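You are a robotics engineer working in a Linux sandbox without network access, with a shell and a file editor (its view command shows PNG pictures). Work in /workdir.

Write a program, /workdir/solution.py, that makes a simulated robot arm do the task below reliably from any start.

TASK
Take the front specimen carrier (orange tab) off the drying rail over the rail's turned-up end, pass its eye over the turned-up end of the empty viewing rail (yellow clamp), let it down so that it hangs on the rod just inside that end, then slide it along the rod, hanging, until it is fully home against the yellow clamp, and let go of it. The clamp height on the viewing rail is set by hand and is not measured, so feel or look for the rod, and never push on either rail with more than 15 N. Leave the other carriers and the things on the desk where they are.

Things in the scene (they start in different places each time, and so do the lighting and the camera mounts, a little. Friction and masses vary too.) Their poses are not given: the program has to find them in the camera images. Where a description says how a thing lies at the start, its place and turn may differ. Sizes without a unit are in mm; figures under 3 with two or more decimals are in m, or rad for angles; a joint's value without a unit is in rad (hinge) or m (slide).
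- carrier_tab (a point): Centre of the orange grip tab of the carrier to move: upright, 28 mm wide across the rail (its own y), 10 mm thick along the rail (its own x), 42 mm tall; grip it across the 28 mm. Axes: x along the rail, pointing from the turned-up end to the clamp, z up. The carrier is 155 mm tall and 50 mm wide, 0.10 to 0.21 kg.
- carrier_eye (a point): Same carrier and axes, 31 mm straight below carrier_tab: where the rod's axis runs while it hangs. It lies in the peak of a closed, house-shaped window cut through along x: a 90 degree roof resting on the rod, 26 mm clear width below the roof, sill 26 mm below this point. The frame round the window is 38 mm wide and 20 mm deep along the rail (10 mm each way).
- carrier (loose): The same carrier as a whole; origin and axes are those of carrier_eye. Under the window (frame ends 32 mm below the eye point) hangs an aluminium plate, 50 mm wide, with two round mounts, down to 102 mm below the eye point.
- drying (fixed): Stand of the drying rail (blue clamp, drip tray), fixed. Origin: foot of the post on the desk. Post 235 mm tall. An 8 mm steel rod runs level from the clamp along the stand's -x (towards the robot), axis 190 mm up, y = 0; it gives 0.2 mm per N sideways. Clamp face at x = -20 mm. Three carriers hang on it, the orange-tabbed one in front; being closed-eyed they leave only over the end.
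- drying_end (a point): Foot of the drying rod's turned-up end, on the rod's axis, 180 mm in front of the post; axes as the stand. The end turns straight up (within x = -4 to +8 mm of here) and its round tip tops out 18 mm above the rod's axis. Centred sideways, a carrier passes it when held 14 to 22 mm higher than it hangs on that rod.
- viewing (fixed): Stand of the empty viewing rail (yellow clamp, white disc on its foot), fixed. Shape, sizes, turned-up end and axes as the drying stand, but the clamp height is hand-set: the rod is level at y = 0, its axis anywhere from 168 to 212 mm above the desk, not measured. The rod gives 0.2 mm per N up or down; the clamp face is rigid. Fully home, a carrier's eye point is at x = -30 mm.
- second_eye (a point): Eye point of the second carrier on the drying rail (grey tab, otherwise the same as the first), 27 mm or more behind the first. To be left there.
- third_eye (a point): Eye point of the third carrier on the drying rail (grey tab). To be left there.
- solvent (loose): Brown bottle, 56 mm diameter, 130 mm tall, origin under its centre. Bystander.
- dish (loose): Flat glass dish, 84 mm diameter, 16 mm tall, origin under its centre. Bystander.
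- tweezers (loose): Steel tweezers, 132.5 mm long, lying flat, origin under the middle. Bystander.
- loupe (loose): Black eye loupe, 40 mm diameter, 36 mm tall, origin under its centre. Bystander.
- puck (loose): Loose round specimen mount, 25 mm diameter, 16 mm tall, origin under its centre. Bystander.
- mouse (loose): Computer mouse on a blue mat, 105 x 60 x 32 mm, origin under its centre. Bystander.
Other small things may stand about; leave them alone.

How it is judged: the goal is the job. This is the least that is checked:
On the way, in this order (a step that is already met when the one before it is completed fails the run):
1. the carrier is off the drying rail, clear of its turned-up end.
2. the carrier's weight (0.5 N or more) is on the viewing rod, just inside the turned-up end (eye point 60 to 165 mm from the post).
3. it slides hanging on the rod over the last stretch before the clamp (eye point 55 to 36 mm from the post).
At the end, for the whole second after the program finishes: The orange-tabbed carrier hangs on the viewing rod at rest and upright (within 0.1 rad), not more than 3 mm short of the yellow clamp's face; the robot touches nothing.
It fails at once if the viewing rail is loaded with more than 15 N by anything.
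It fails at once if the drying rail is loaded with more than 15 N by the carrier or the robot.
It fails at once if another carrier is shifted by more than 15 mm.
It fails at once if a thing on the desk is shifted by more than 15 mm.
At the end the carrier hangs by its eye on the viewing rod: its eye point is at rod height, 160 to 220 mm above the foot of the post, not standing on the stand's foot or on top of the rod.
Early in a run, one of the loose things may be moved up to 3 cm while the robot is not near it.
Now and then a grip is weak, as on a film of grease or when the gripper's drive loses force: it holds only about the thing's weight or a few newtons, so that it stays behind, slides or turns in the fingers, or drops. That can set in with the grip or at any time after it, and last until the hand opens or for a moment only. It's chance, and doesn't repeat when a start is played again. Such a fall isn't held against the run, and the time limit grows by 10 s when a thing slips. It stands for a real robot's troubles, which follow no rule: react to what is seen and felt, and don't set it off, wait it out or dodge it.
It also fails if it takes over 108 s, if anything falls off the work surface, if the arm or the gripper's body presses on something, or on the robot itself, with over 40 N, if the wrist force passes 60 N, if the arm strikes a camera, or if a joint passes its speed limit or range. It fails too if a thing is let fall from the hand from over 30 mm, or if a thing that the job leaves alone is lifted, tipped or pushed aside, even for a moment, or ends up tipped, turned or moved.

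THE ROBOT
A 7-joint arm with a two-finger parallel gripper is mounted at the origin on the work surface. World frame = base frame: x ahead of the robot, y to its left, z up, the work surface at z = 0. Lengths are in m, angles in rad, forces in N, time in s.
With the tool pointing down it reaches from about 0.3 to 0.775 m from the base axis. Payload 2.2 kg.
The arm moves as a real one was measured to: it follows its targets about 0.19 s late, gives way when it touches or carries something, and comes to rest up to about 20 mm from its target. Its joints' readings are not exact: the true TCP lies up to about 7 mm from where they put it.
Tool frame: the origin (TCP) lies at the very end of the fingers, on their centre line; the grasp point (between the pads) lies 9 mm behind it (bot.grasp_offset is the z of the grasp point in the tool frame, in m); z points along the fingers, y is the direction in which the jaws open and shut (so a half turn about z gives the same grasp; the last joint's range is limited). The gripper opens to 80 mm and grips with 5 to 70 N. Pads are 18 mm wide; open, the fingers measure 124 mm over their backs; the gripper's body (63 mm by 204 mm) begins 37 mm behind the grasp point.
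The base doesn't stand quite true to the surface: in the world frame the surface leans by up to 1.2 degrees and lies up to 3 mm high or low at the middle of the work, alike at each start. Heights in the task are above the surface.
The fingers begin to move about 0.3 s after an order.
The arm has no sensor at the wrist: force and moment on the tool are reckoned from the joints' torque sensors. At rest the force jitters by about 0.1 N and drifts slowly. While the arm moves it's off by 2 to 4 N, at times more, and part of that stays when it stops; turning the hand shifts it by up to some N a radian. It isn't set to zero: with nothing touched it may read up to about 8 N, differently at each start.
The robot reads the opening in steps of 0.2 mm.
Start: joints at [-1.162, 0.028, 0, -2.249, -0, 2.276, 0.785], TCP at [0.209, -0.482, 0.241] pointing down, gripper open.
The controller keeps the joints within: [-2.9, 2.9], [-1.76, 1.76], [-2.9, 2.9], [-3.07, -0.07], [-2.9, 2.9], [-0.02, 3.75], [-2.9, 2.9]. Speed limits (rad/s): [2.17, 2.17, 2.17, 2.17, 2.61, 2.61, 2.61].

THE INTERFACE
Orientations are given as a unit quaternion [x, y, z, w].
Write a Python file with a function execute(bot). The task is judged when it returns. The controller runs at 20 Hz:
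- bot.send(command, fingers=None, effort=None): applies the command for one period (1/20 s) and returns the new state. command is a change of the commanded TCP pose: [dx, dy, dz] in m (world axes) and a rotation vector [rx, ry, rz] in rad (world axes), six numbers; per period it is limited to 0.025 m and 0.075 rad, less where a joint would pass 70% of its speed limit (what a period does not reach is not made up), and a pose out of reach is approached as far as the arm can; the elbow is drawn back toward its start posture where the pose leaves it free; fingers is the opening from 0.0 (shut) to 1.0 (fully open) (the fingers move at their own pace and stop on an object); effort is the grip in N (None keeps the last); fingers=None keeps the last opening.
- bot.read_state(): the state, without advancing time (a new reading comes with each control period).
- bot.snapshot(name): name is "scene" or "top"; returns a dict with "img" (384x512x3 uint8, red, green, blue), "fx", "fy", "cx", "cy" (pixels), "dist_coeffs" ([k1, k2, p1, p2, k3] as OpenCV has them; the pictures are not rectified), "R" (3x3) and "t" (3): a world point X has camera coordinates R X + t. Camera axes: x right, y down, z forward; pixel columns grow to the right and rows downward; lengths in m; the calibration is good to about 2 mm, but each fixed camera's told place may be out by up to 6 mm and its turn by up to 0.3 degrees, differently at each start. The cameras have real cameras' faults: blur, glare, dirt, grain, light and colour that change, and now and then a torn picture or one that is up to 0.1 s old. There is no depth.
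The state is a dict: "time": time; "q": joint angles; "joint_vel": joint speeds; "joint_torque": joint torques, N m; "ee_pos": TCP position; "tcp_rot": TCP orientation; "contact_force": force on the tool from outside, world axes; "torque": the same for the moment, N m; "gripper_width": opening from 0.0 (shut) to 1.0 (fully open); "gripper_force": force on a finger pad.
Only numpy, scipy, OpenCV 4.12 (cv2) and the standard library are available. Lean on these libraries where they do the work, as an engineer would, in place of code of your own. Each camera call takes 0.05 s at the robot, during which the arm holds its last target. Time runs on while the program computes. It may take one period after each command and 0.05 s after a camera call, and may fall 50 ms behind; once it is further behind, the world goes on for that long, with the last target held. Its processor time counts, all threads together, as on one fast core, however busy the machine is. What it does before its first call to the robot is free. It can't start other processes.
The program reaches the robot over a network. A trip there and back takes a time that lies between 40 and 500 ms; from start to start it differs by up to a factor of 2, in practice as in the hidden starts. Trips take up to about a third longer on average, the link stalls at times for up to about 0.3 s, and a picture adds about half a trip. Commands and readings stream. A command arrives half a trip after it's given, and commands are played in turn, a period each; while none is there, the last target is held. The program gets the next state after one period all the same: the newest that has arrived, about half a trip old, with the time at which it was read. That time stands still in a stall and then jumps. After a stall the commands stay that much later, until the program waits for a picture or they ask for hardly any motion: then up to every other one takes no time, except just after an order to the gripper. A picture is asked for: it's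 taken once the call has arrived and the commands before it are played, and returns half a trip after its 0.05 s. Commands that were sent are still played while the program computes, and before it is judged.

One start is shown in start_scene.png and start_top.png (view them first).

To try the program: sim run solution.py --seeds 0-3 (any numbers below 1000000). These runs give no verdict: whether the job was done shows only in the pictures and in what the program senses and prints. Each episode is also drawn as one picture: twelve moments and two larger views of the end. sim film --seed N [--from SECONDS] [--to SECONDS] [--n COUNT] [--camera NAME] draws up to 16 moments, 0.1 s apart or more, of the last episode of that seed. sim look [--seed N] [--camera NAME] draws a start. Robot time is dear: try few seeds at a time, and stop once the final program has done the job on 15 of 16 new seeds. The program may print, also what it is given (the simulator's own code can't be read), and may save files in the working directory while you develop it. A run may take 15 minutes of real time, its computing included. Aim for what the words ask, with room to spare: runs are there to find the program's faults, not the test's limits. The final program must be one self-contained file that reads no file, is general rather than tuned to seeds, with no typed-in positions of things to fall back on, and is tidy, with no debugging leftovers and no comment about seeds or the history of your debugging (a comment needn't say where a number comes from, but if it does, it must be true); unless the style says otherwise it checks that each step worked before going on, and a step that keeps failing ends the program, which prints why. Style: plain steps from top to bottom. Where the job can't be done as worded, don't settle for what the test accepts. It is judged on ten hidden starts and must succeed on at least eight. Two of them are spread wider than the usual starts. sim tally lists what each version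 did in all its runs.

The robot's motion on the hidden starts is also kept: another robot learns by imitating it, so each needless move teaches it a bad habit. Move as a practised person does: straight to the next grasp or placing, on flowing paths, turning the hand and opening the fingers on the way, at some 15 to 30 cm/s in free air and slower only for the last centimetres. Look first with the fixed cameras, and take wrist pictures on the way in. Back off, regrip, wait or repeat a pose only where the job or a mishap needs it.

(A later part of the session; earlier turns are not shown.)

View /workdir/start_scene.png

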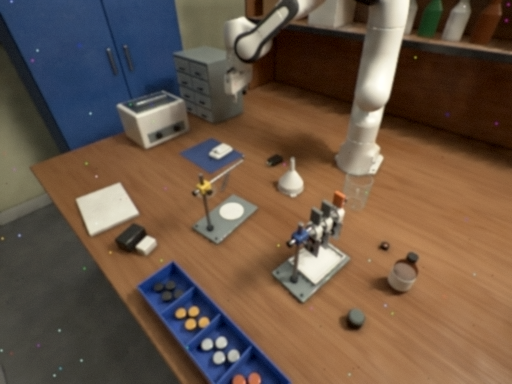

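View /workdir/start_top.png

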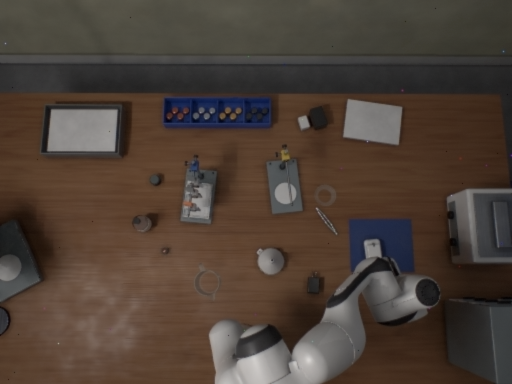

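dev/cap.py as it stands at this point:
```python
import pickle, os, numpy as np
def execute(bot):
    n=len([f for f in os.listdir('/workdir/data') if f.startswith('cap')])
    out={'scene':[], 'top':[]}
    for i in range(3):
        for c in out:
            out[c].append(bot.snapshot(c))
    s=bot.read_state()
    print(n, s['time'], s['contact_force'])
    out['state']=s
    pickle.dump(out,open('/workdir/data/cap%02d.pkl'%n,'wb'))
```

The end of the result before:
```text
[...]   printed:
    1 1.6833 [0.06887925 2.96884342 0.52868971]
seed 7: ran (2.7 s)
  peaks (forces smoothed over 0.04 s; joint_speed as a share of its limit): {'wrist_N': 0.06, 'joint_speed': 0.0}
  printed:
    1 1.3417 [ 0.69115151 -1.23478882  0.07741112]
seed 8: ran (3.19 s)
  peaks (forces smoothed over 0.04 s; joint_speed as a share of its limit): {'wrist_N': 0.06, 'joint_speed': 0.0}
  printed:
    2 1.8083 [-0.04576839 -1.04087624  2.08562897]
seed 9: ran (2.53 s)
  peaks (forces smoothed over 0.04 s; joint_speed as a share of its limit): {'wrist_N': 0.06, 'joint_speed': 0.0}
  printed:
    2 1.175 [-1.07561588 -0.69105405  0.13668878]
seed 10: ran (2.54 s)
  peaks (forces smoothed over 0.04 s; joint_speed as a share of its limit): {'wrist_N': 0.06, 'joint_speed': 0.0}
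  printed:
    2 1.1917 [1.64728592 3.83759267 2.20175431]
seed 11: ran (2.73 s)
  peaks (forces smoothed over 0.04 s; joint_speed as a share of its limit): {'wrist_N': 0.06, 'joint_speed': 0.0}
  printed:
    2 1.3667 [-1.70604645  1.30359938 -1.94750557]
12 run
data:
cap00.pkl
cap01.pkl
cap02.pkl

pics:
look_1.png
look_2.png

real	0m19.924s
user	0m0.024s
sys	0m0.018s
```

```bash
cd /workdir; sed -i "s/    n=len.*//; s/    s=bot.read_state()/    s=bot.read_state(); n=int(abs(out['top'][0]['t'][0])*1e7)%10000/; s/cap%02d/cap%04d/" dev/cap.py; sim run dev/cap.py --seeds 12-20 | grep -v peaks; cat > dev/m.py <<'E'
import pickle,glob,cv2,numpy as np
np.set_printoptions(precision=4,suppress=True,linewidth=150)
A=[];B=[]
for f in sorted(glob.glob('data/cap*.pkl')):
    d=pickle.load(open(f,'rb'))
    for c in ('scene','top'):
        s=d[c][0]; print(f,c,s['fx'],s['fy'],s['cx'],s['cy'],s['dist_coeffs'],-s['R'].T@s['t'],s['R'][2])
    A.append(cv2.resize(d['scene'][0]['img'][100:340,140:400,::-1],None,fx=1.9,fy=1.9,interpolation=cv2.INTER_CUBIC))
    B.append(cv2.resize(d['top'][0]['img'][120:270,150:350,::-1],None,fx=2.5,fy=2.5,interpolation=cv2.INTER_CUBIC))
print(d['state'])
for n,L in (('z1',A),('z2',B)):
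    cv2.imwrite(n+'.png',np.vstack([np.hstack(L[i:i+4]) for i in (0,4,8)]))
E
python3 dev/m.py
```

View /workdir/z1.png

View /workdir/z2.png

```text
seed 12: ran (3.05 s)
  printed:
    1433 1.6667 [ 2.21400103  2.44551537 -1.09577149]
seed 13: ran (2.68 s)
  printed:
    6581 1.325 [-2.06260278  4.22398672  0.95514388]
seed 14: ran (2.66 s)
  printed:
    5028 1.3 [ 2.12047452  0.46305868 -0.05109253]
seed 15: ran (3.14 s)
  printed:
    3715 1.7583 [ 0.82773242 -0.62679462 -0.76492865]
seed 16: ran (2.87 s)
  printed:
    1869 1.5 [2.14844933 0.58596568 1.34621202]
seed 17: ran (2.57 s)
  printed:
    1429 1.2167 [ 2.16205891 -0.39936758 -2.2108448 ]
seed 18: ran (2.51 s)
  printed:
    8326 1.1583 [-1.51004622 -1.14542308  0.08401058]
seed 19: ran (2.75 s)
  printed:
    8392 1.3917 [-1.6546749  -3.34947157  3.96932263]
seed 20: ran (2.96 s)
  printed:
    7575 1.5833 [ 2.21801077 -1.45804432 -0.38741967]
9 run
data/cap00.pkl scene 277.58933333333334 277.58933333333334 257.548 188.236 [0. 0. 0. 0. 0.] [0.994  0.3994 0.6961] [-0.5222 -0.5384 -0.6614]
data/cap00.pkl top 427.704 427.704 255.5 191.5 [0. 0. 0. 0. 0.] [ 0.269  -0.0235  1.6379] [ 0.1708 -0.0101 -0.9853]
data/cap01.pkl scene 277.58933333333334 277.58933333333334 257.548 188.236 [0. 0. 0. 0. 0.] [0.9771 0.403  0.7015] [-0.5228 -0.5272 -0.6699]
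data/cap01.pkl top 427.704 427.704 255.5 191.5 [0. 0. 0. 0. 0.] [ 0.2816 -0.038   1.6254] [ 0.1792 -0.0189 -0.9836]
data/cap02.pkl scene 277.58933333333334 277.58933333333334 257.548 188.236 [0. 0. 0. 0. 0.] [0.9702 0.425  0.6936] [-0.52   -0.552  -0.6519]
data/cap02.pkl top 427.704 427.704 255.5 191.5 [0. 0. 0. 0. 0.] [ 0.2515 -0.0317  1.6424] [ 0.1896 -0.0067 -0.9818]
data/cap1429.pkl scene 277.58933333333334 277.58933333333334 257.548 188.236 [0. 0. 0. 0. 0.] [0.9884 0.3934 0.6942] [-0.5434 -0.5162 -0.662 ]
data/cap1429.pkl top 427.704 427.704 255.5 191.5 [0. 0. 0. 0. 0.] [ 0.2825 -0.0122  1.6217] [ 0.1667 -0.0133 -0.9859]
data/cap1433.pkl scene 277.58933333333334 277.58933333333334 257.548 188.236 [0. 0. 0. 0. 0.] [0.982  0.4146 0.7044] [-0.5106 -0.5627 -0.6501]
data/cap1433.pkl top 427.704 427.704 255.5 191.5 [0. 0. 0. 0. 0.] [ 0.2641 -0.0173  1.6248] [ 0.1866 -0.0276 -0.982 ]
data/cap1869.pkl scene 277.58933333333334 277.58933333333334 257.548 188.236 [0. 0. 0. 0. 0.] [0.9998 0.405  0.6813] [-0.5323 -0.5499 -0.6436]
data/cap1869.pkl top 427.704 427.704 255.5 191.5 [0. 0. 0. 0. 0.] [ 0.2554 -0.0464  1.6342] [ 0.1968 -0.0011 -0.9804]
data/cap3715.pkl scene 277.58933333333334 277.58933333333334 257.548 188.236 [0. 0. 0. 0. 0.] [0.9774 0.3837 0.6808] [-0.532  -0.5238 -0.6653]
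data/cap3715.pkl top 427.704 427.704 255.5 191.5 [0. 0. 0. 0. 0.] [ 0.2519 -0.0197  1.6369] [ 0.1838 -0.0111 -0.9829]
data/cap5028.pkl scene 277.58933333333334 277.58933333333334 257.548 188.236 [0. 0. 0. 0. 0.] [0.9942 0.3983 0.6882] [-0.5234 -0.5348 -0.6633]
data/cap5028.pkl top 427.704 427.704 255.5 191.5 [0. 0. 0. 0. 0.] [ 0.2757 -0.0242  1.6292] [ 0.166  -0.0229 -0.9859]
data/cap6581.pkl scene 277.58933333333334 277.58933333333334 257.548 188.236 [0. 0. 0. 0. 0.] [0.9996 0.4098 0.6982] [-0.5522 -0.5308 -0.6429]
data/cap6581.pkl top 427.704 427.704 255.5 191.5 [0. 0. 0. 0. 0.] [ 0.2788 -0.0265  1.6384] [ 0.1746 -0.0156 -0.9845]
data/cap7575.pkl scene 277.58933333333334 277.58933333333334 257.548 188.236 [0. 0. 0. 0. 0.] [0.9876 0.3938 0.7103] [-0.5164 -0.5254 -0.6762]
data/cap7575.pkl top 427.704 427.704 255.5 191.5 [0. 0. 0. 0. 0.] [ 0.2769 -0.0068  1.6376] [ 0.1694 -0.0445 -0.9845]
data/cap8326.pkl scene 277.58933333333334 277.58933333333334 257.548 188.236 [0. 0. 0. 0. 0.] [0.9879 0.4118 0.6746] [-0.5373 -0.5503 -0.6391]
data/cap8326.pkl top 427.704 427.704 255.5 191.5 [0. 0. 0. 0. 0.] [ 0.2652 -0.041   1.6352] [ 0.1713  0.0009 -0.9852]
data/cap8392.pkl scene 277.58933333333334 277.58933333333334 257.548 188.236 [0. 0. 0. 0. 0.] [1.0042 0.4024 0.6846] [-0.5555 -0.5369 -0.6349]
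data/cap8392.pkl top 427.704 427.704 255.5 191.5 [0. 0. 0. 0. 0.] [ 0.2781 -0.0315  1.6309] [ 0.1845 -0.0189 -0.9827]
{'time': 1.3917, 'q': array([-1.1621,  0.0333,  0.0001, -2.2479, -0.    ,  2.2763,  0.7854]), 'joint_vel': array([-0.0012, -0.0017,  0.0002,  0.0001,  0.0005, -0.0007, -0.0001]), 'joint_torque': array([  1.6221, -28.5381,   1.6037,  19.0046,   0.4459,   2.0974,   0.0882]), 'ee_pos': array([ 0.2086, -0.4816,  0.2386]), 'tcp_rot': array([ 0.8359, -0.5489, -0.002 , -0.0013]), 'contact_force': array([-1.6547, -3.3495,  3.9693]), 'torque': array([ 0.3778, -0.0514,  0.12  ]), 'gripper_force': 0.0, 'gripper_width': 0.9997639751552795}
```

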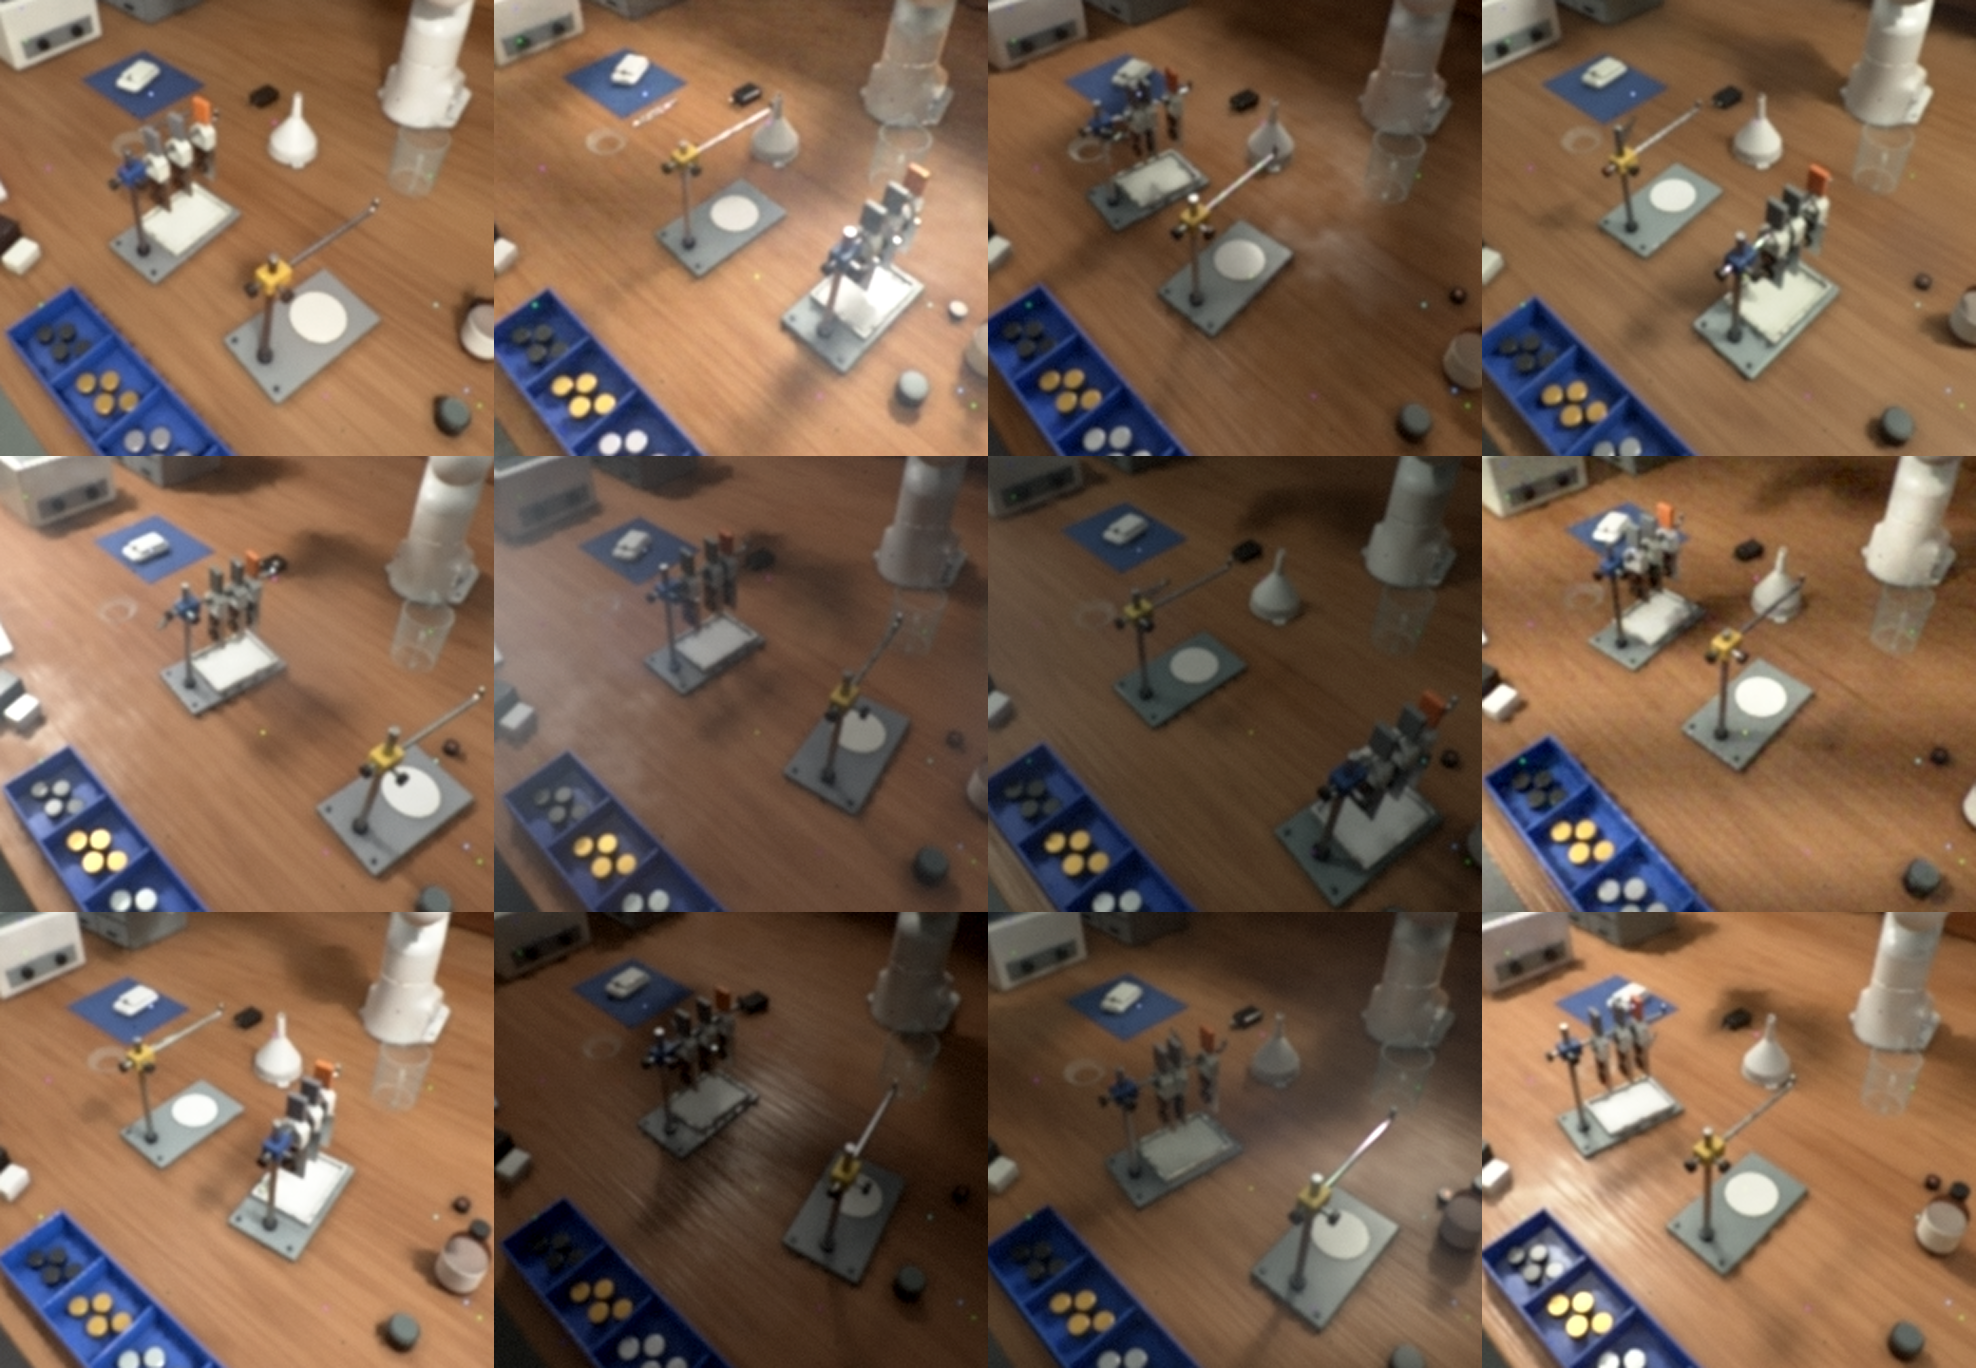

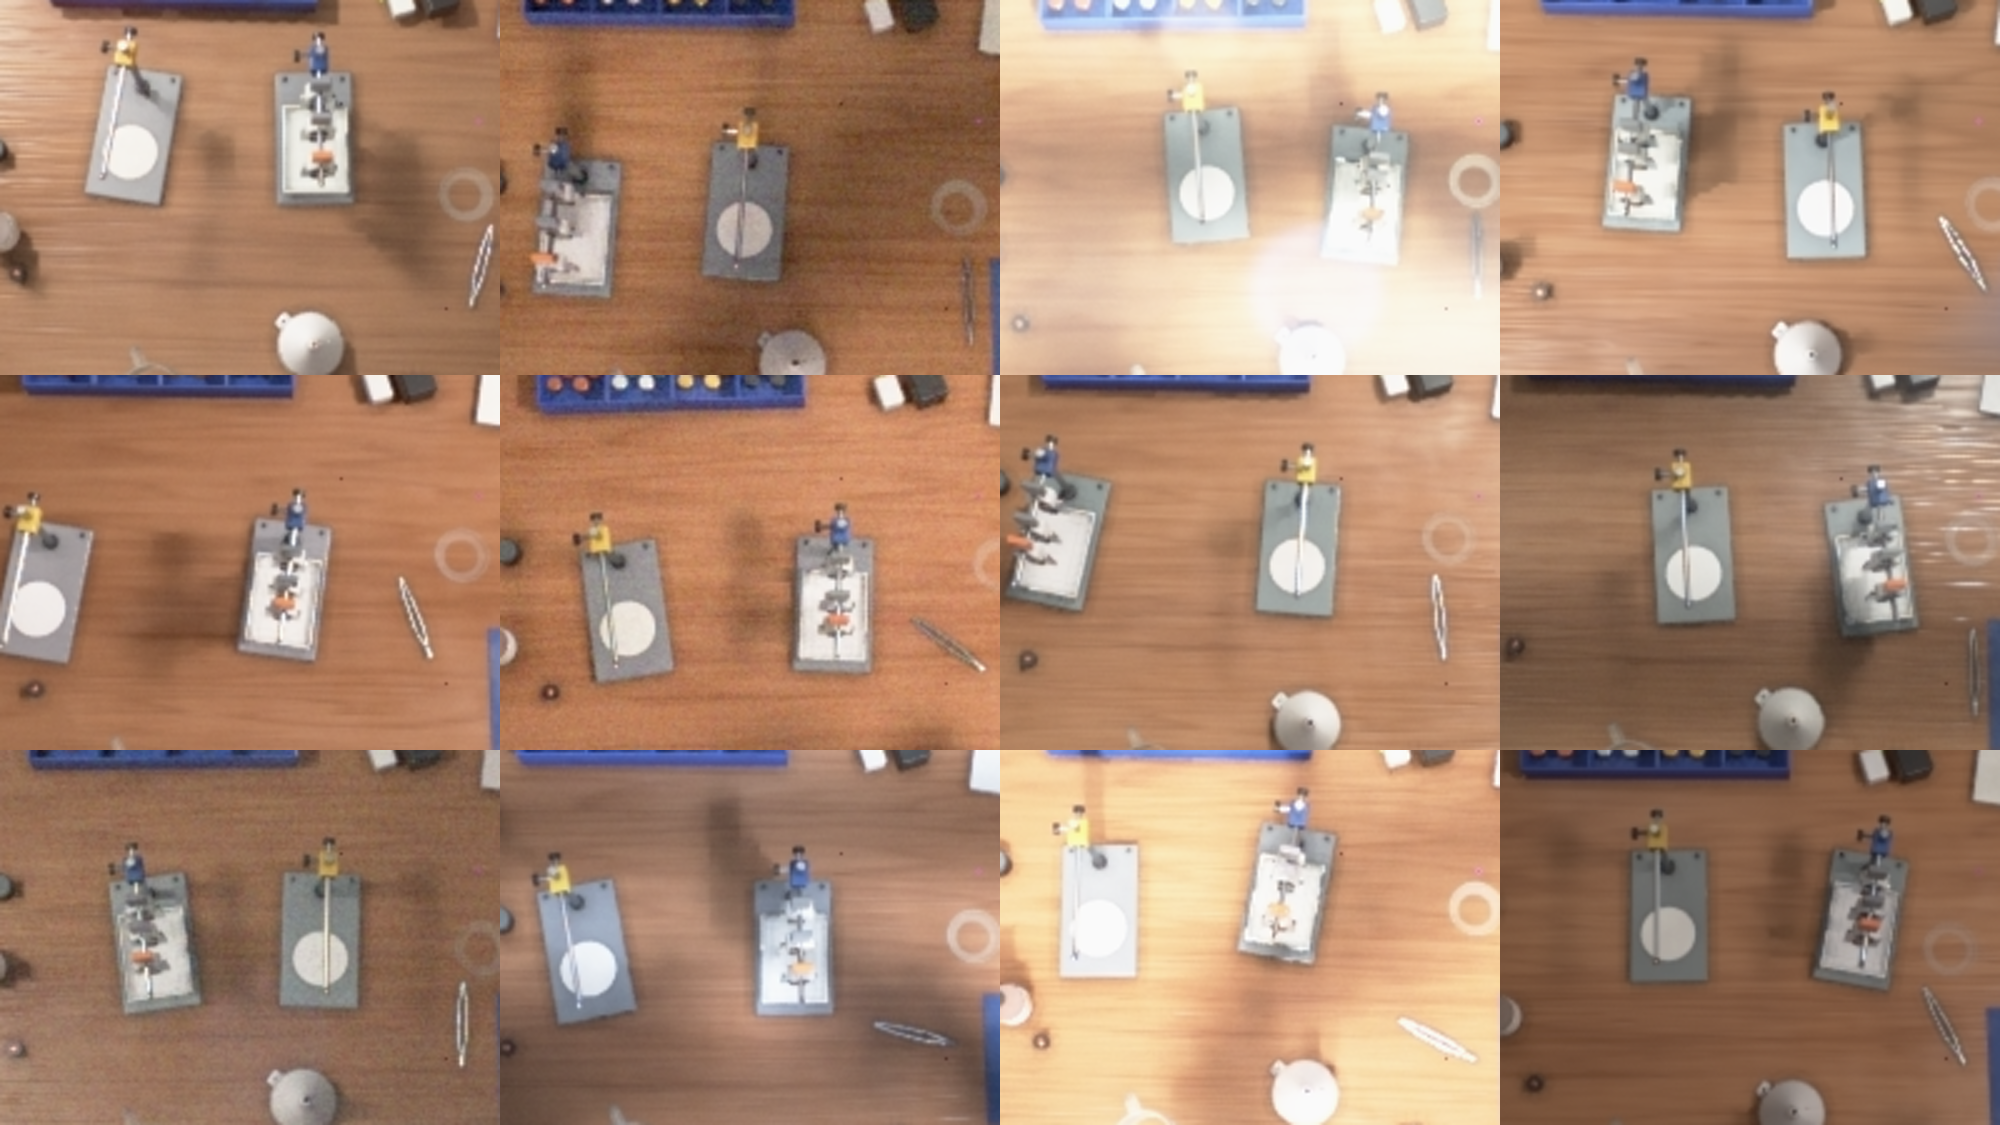

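```bash
cd /workdir; cat > dev/arm.py <<'E'
import pickle, numpy as np
from scipy.spatial.transform import Rotation as Ro
def execute(bot):
    s=bot.read_state(); log=[]; pics=[]
    st=dict(p=np.array(s['ee_pos']),R=Ro.from_quat(s['tcp_rot']))
    def go(p,R,T,lin=False,f=None):
        p0=st['p'].copy();R0=st['R'];w=(R*R0.inv()).as_rotvec();n=int(T*20)
        for i in range(1,n+1):
            u=i/n
            if not lin:u=u**3*(10-15*u+6*u*u)
            q=p0+(np.array(p)-p0)*u;Q=Ro.from_rotvec(w*u)*R0
            s=bot.send(np.r_[q-st['p'],(Q*st['R'].inv()).as_rotvec()],fingers=f)
            st['p'],st['R']=q,Q
            log.append((q,Q.as_quat(),s))
    def hold(T): go(st['p'],st['R'],T)
    def pic(): pics.append((bot.snapshot('scene'),bot.snapshot('top'),bot.read_state()))
    D=Ro.from_quat([1,0,0,0])
    go([.44,-.05,.32],D,2.8,f=.6);hold(2);pic()
    for ax in range(3):
        e=np.eye(3)[ax]
        go(st['p']+e*.02,D,2,True);hold(.8);go(st['p']-e*.02,D,2,True);hold(.8)
    go([.40,.1,.30],Ro.from_rotvec([0,-.5,0])*D,1.8,f=.35);hold(1);pic()
    go([.40,.1,.30],Ro.from_rotvec([0,-.8,0])*D,1.2);hold(1);pic()
    pickle.dump((log,pics),open('/workdir/data/arm%d.pkl'%(int(abs(pics[0][1]['t'][0])*1e7)%10000),'wb'))
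E
sim run dev/arm.py --seeds 0-1; ls data pics
cat > dev/plot.py <<'E'
import cv2,numpy as np
def plot(t,rows,name='z1.png',W=1600,H=220):
    out=[]
    for title,Y in rows:
        Y=np.array(Y,float).reshape(len(t),-1);im=np.full((H,W,3),255,np.uint8)
        lo,hi=np.nanmin(Y),np.nanmax(Y)+1e-9
        X=lambda x:60+(x-t[0])/(t[-1]-t[0])*(W-70); V=lambda y:H-15-(y-lo)/(hi-lo)*(H-30)
        st=10**np.floor(np.log10((hi-lo)/2)); 
        if (hi-lo)/st>10: st*=2
        for y in np.arange(np.ceil(lo/st)*st,hi,st):
            cv2.line(im,(60,int(V(y))),(W,int(V(y))),(225,)*3);cv2.putText(im,'%.4g'%round(y,6),(2,int(V(y))+4),0,.4,(0,0,0))
        for x in range(int(np.ceil(t[0])),int(t[-1])+1):
            cv2.line(im,(int(X(x)),0),(int(X(x)),H),(225,)*3);cv2.putText(im,str(x),(int(X(x)),H-2),0,.4,(0,0,0))
        for k in range(Y.shape[1]):
            ok=np.isfinite(Y[:,k])
            cv2.polylines(im,[np.c_[X(np.array(t)),V(Y[:,k])][ok].astype(np.int32)],False,[(0,0,255),(0,160,0),(255,0,0),(150,150,255),(130,220,130),(255,180,130),(0,0,0)][k%7],1,cv2.LINE_AA)
        cv2.putText(im,title,(70,12),0,.5,(0,0,0));out.append(im)
    cv2.imwrite(name,np.vstack(out))
E
cat > dev/a.py <<'E'
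import pickle,glob,cv2,numpy as np
from plot import plot
from scipy.spatial.transform import Rotation as Ro
ims=[]
for k,f in enumerate(glob.glob('data/arm*.pkl')):
    log,pics=pickle.load(open(f,'rb'))
    t=np.arange(len(log))*.05
    c=np.array([l[0] for l in log]);p=np.array([l[2]['ee_pos'] for l in log])
    r=np.array([(Ro.from_quat(l[2]['tcp_rot'])*Ro.from_quat(l[1]).inv()).as_rotvec() for l in log])
    ref=np.array([.44,-.05,.32])
    plot(t,[('pos',np.clip(np.c_[p-ref,c-ref]*1e3,-15,30)),('err',np.clip((p-c)*1e3,-20,20)),('rot',np.clip(r*57.3,-3,3)),('F',[l[2]['contact_force'] for l in log]),('dt',np.array([l[2]['time'] for l in log])-t)],'z%d.png'%(k+1))
    for a,b,s in pics: print(s['q'].round(2)); ims.append(np.vstack([a['img'],b['img']])[:,:,::-1])
cv2.imwrite('z3.png',np.vstack([np.hstack(ims[:3]),np.hstack(ims[3:])]))
E
python3 dev/a.py
```

View /workdir/z1.png

View /workdir/z2.png

View /workdir/z3.png

```text
seed 0: ran (29.35 s)
  peaks (forces smoothed over 0.04 s; joint_speed as a share of its limit): {'wrist_N': 0.74, 'joint_speed': 0.27}
seed 1: ran (29.24 s)
  peaks (forces smoothed over 0.04 s; joint_speed as a share of its limit): {'wrist_N': 0.75, 'joint_speed': 0.27}
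seed 0 drawn, picture: /workdir/pics/film_23_0.png
seed 1 drawn, picture: /workdir/pics/film_23_1.png
2 run
data:
arm7942.pkl
arm9830.pkl
cap00.pkl
cap01.pkl
cap02.pkl
cap1429.pkl
cap1433.pkl
cap1869.pkl
cap3715.pkl
cap5028.pkl
cap6581.pkl
cap7575.pkl
cap8326.pkl
cap8392.pkl

pics:
film_23_0.png
film_23_1.png
look_1.png
look_2.png
[-0.26 -0.33  0.13 -2.43  0.06  2.12  0.61]
[ 0.04 -0.6   0.26 -2.86  0.04  2.73  1.03]
[-0.08 -0.63  0.41 -3.03 -0.05  3.19  1.17]
[-0.26 -0.33  0.13 -2.43  0.06  2.12  0.61]
[ 0.04 -0.6   0.26 -2.86  0.04  2.73  1.03]
[-0.08 -0.63  0.41 -3.03 -0.05  3.19  1.17]
```

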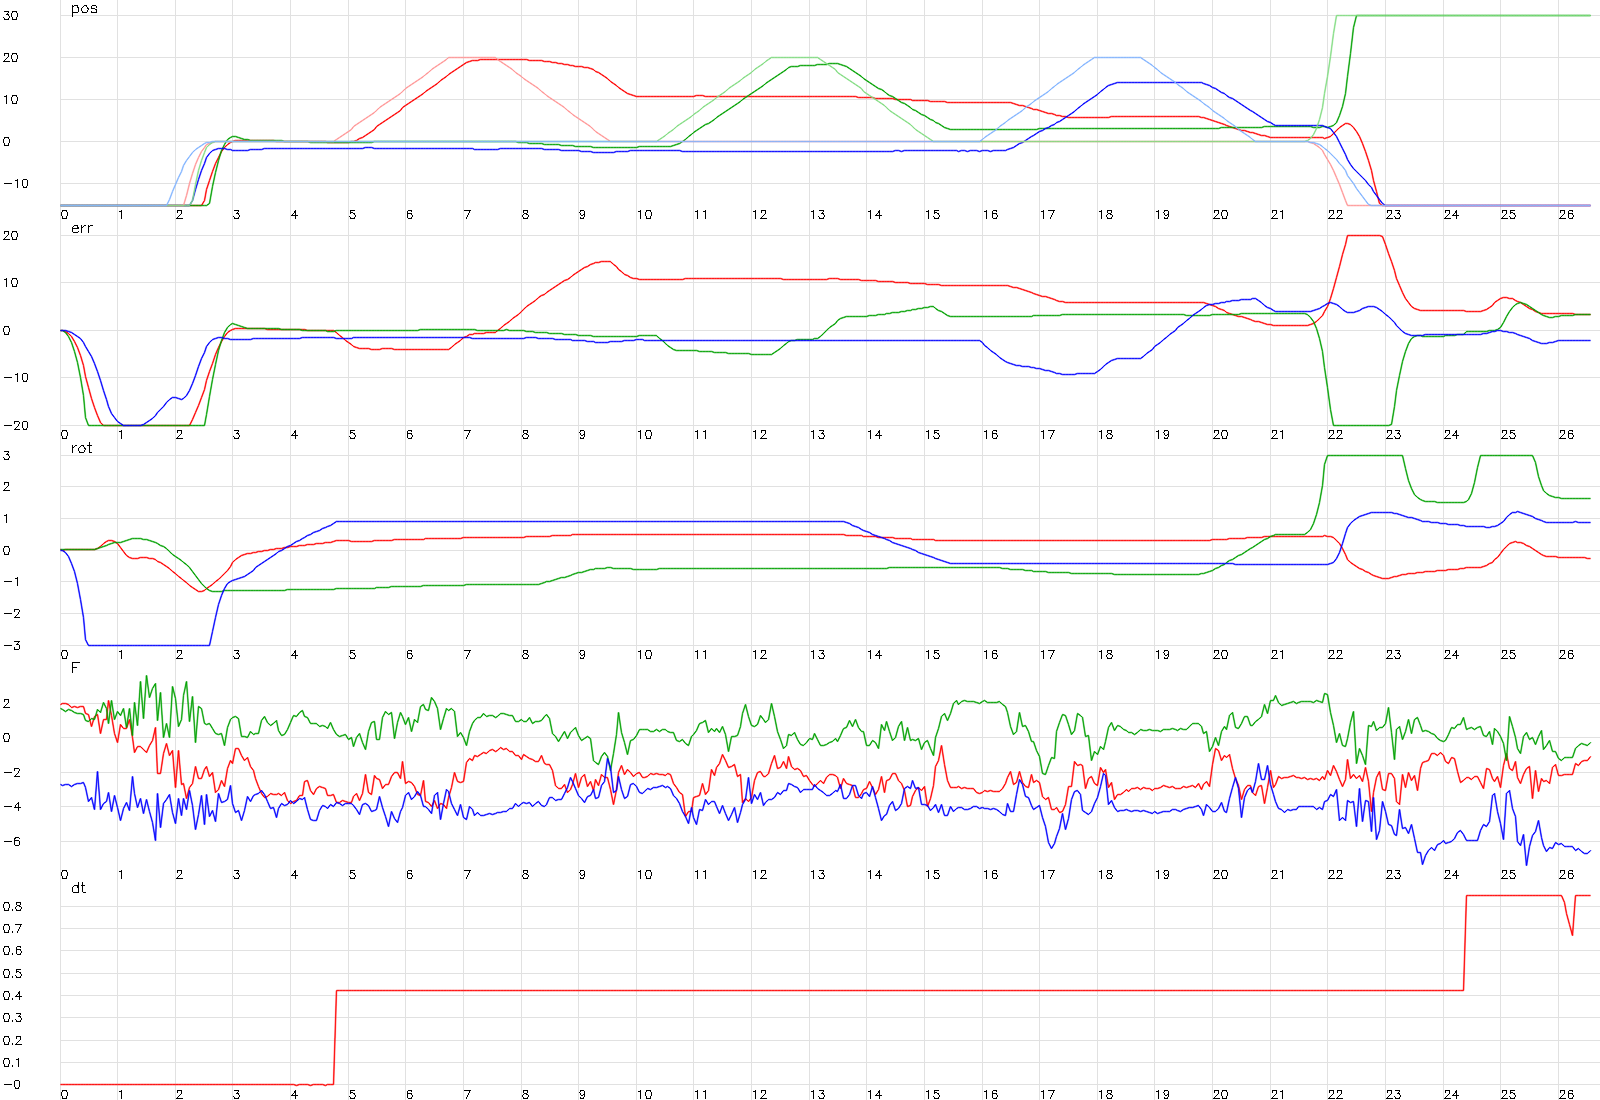

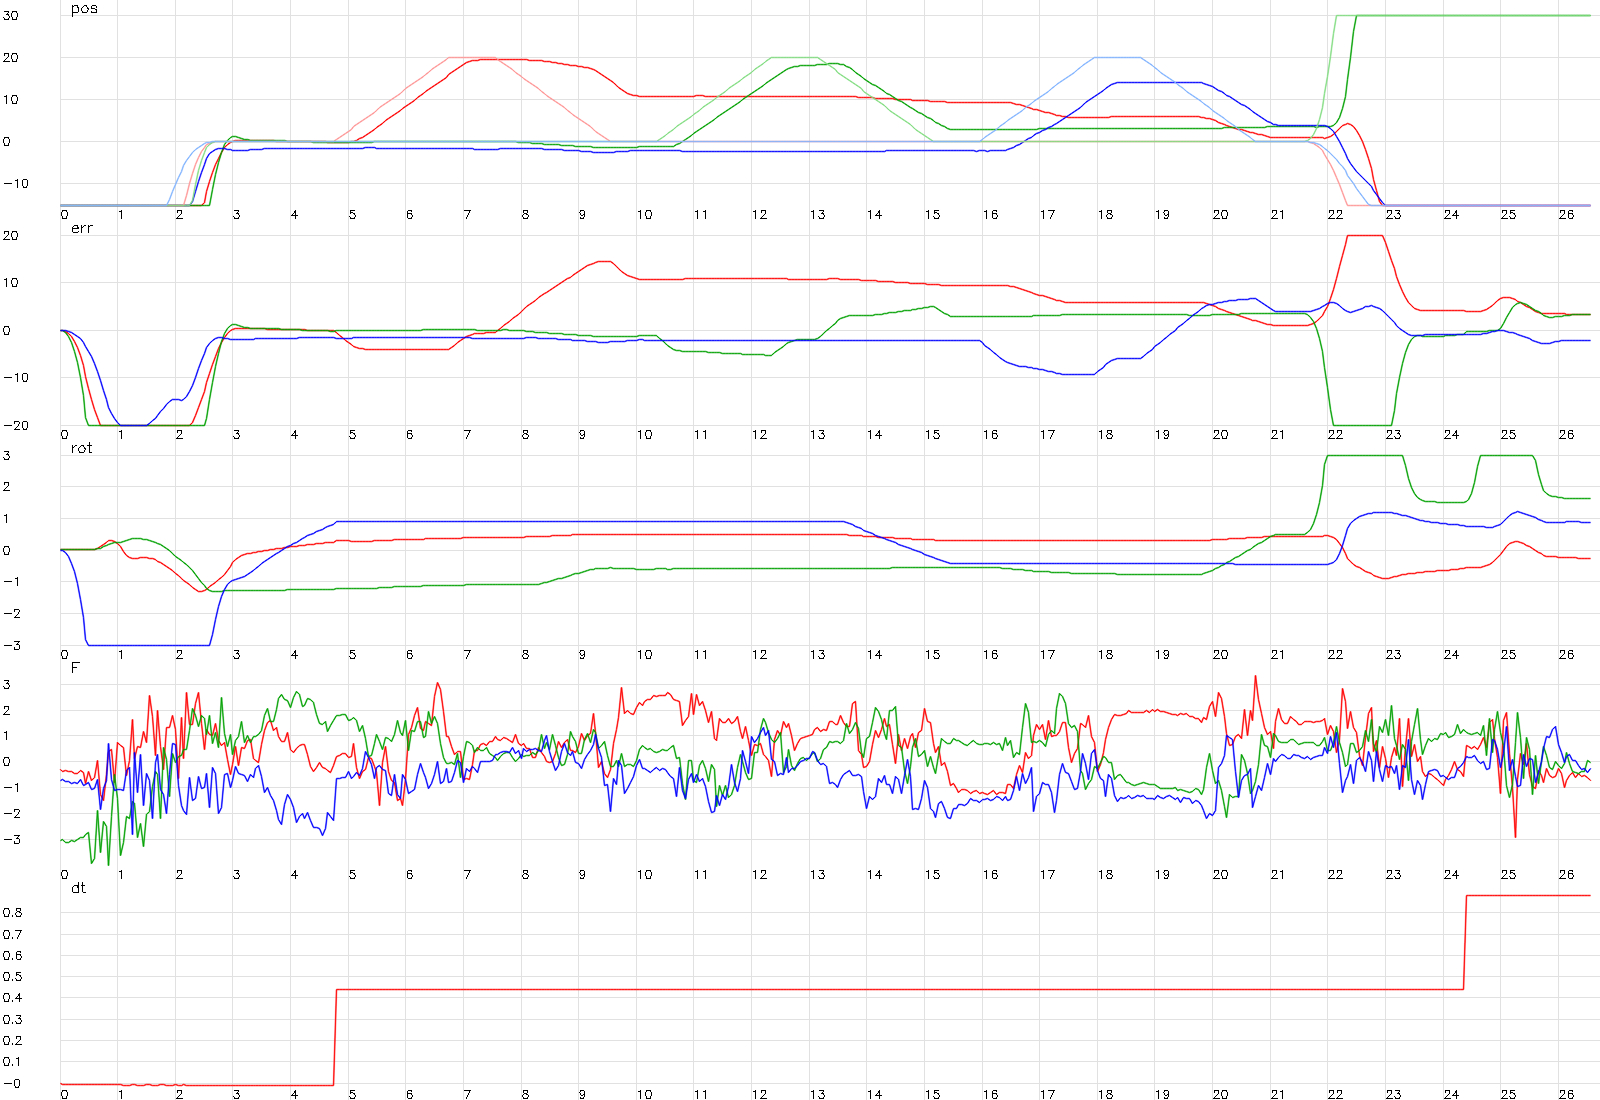

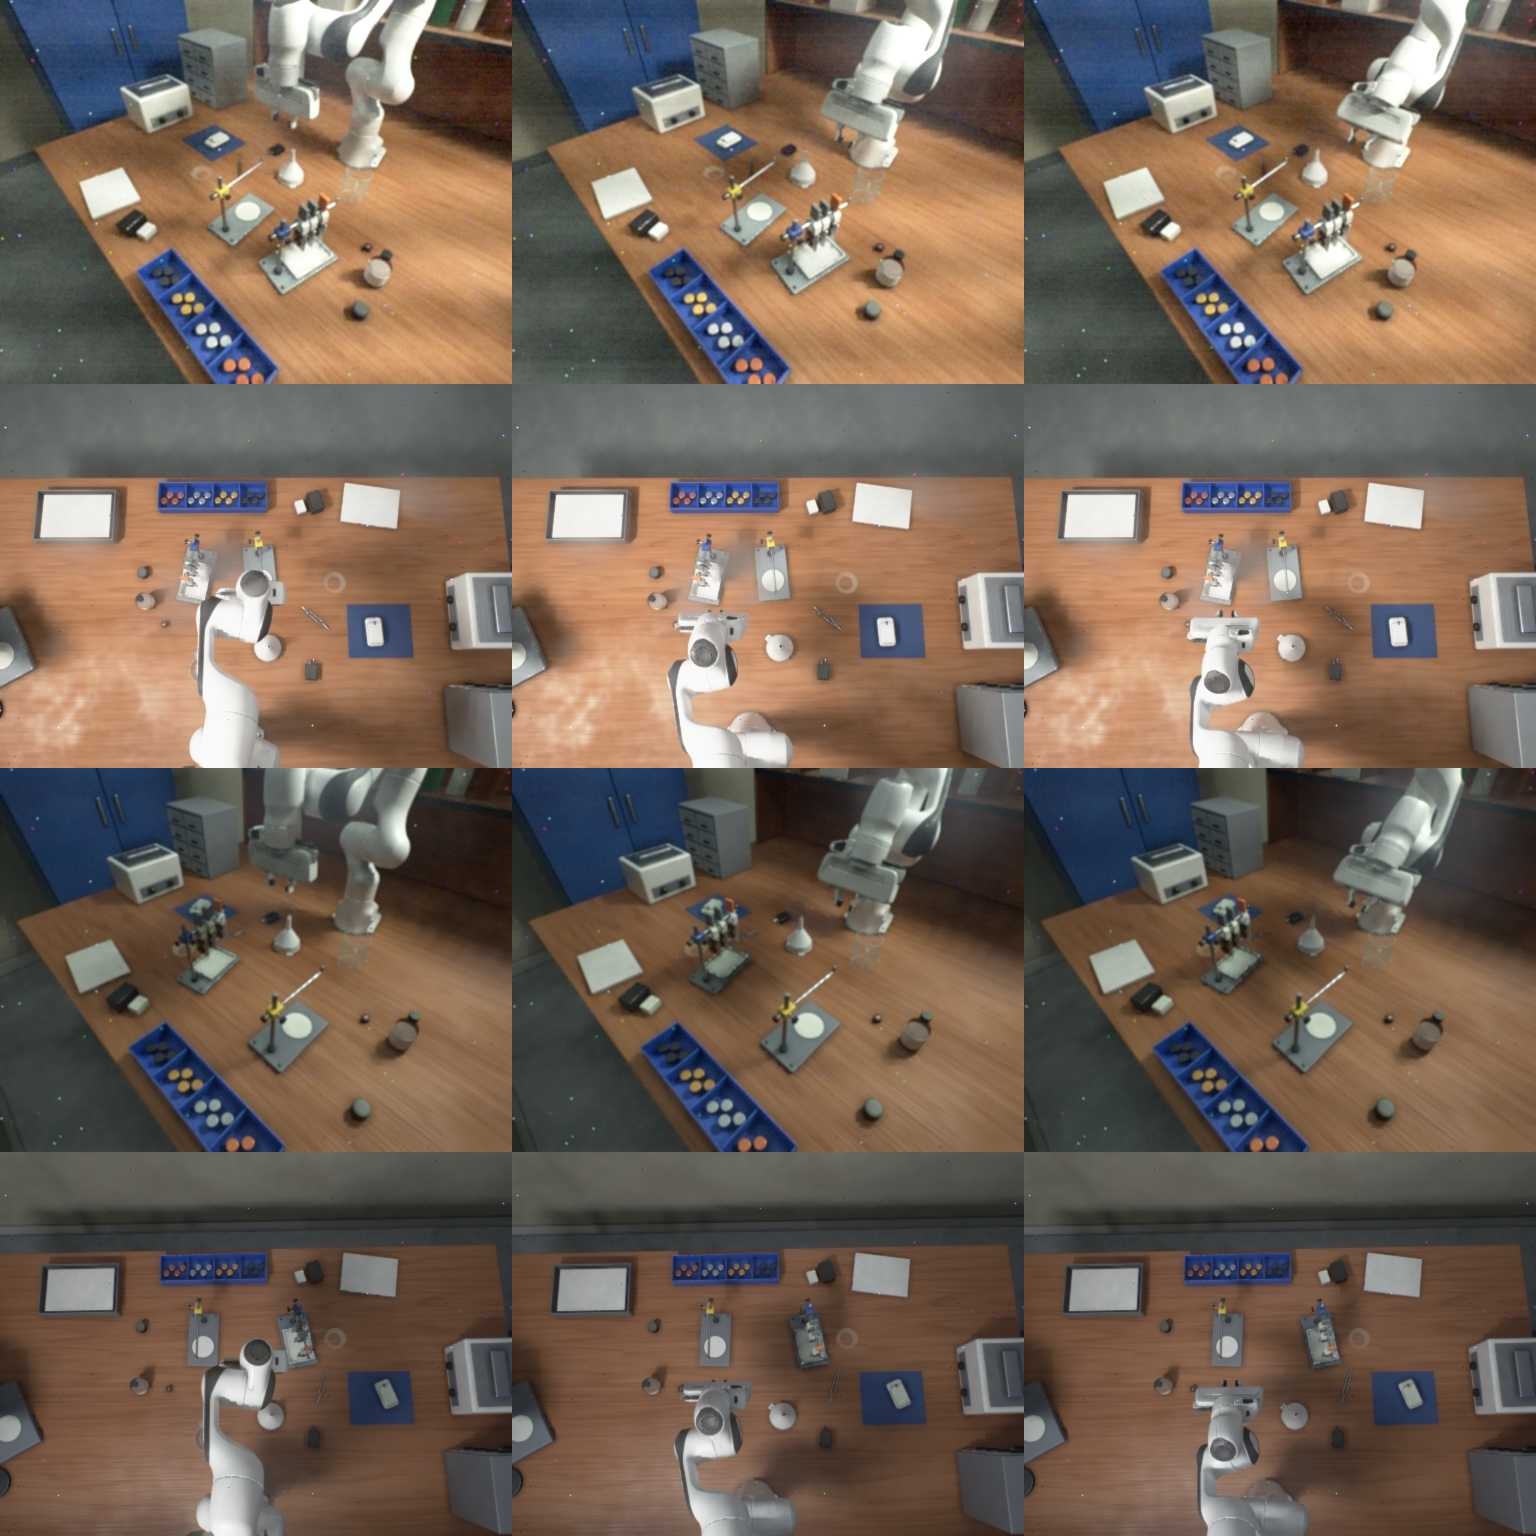

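```bash
cd /workdir; cat > dev/kin.py <<'E'
import numpy as np
from scipy.spatial.transform import Rotation as Ro
DH=[(0,.333,0),(0,0,-np.pi/2),(0,.316,np.pi/2),(.0825,0,np.pi/2),(-.0825,.384,-np.pi/2),(0,0,np.pi/2),(.088,0,np.pi/2)]
def fk(q,L=.2194):
    T=np.eye(4);Z=[];P=[]
    for (a,d,al),th in zip(DH,q):
        c,s,ca,sa=np.cos(th),np.sin(th),np.cos(al),np.sin(al)
        T=T@np.array([[c,-s,0,a],[s*ca,c*ca,-sa,-d*sa],[s*sa,c*sa,ca,d*ca],[0,0,0,1]])
        Z.append(T[:3,2]);P.append(T[:3,3])
    p=T[:3,3]+L*T[:3,2];Z=np.array(Z);P=np.array(P)
    h=.5**.5
    return p,T[:3,:3]@np.array([[h,h,0],[-h,h,0],[0,0,1]]),np.vstack([np.cross(Z,p-P).T,Z.T])
E
cat > dev/b.py <<'E'
import pickle,glob,numpy as np
from plot import plot
from kin import *
np.set_printoptions(precision=4,suppress=True,linewidth=150)
log,pics=pickle.load(open('data/arm7942.pkl','rb'))
for i in (0,100,500):
    s=log[i][2];p,R,J=fk(s['q']);print(p-s['ee_pos'],R.T@(p-s['ee_pos']),(Ro.from_matrix(R)*Ro.from_quat(s['tcp_rot']).inv()).as_rotvec())
q0=np.array([-1.162,0.028,0,-2.249,0,2.276,0.785]);print(fk(q0)[0],log[0][0],log[0][2]['q'])
q=np.array([l[2]['q'] for l in log]);t=np.arange(len(q))*.05
# commanded joints, elbow as measured
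qc=[];x=q0.copy()
for l in log:
    for k in range(3):
        p,R,J=fk(x);e=np.r_[l[0]-p,(Ro.from_quat(l[1])*Ro.from_matrix(R).inv()).as_rotvec()];Jp=np.linalg.pinv(J)
        x=x+Jp@e+(np.eye(7)-Jp@J)@(q0-x)*(.05 if k==0 else 0)
    qc.append(x)
qc=np.array(qc)
sl=slice(50,435)
plot(t[sl],[('q%d'%(j+1),np.c_[q[sl,j],qc[sl,j],qc[sl,j]]) for j in range(7)],'z1.png',H=190)
E
python3 dev/b.py
```

View /workdir/z1.png

```text
[-0.      0.     -0.0002] [-0.      0.      0.0002] [ 0. -0.  0.]
[ 0.      0.     -0.0002] [-0.      0.      0.0002] [-0. -0.  0.]
[ 0.0001  0.     -0.0002] [0.     0.     0.0002] [-0. -0.  0.]
[ 0.2086 -0.4815  0.2407] [ 0.2086 -0.4816  0.2386] [-1.1621  0.0333  0.0001 -2.2479 -0.      2.2763  0.7854]
```

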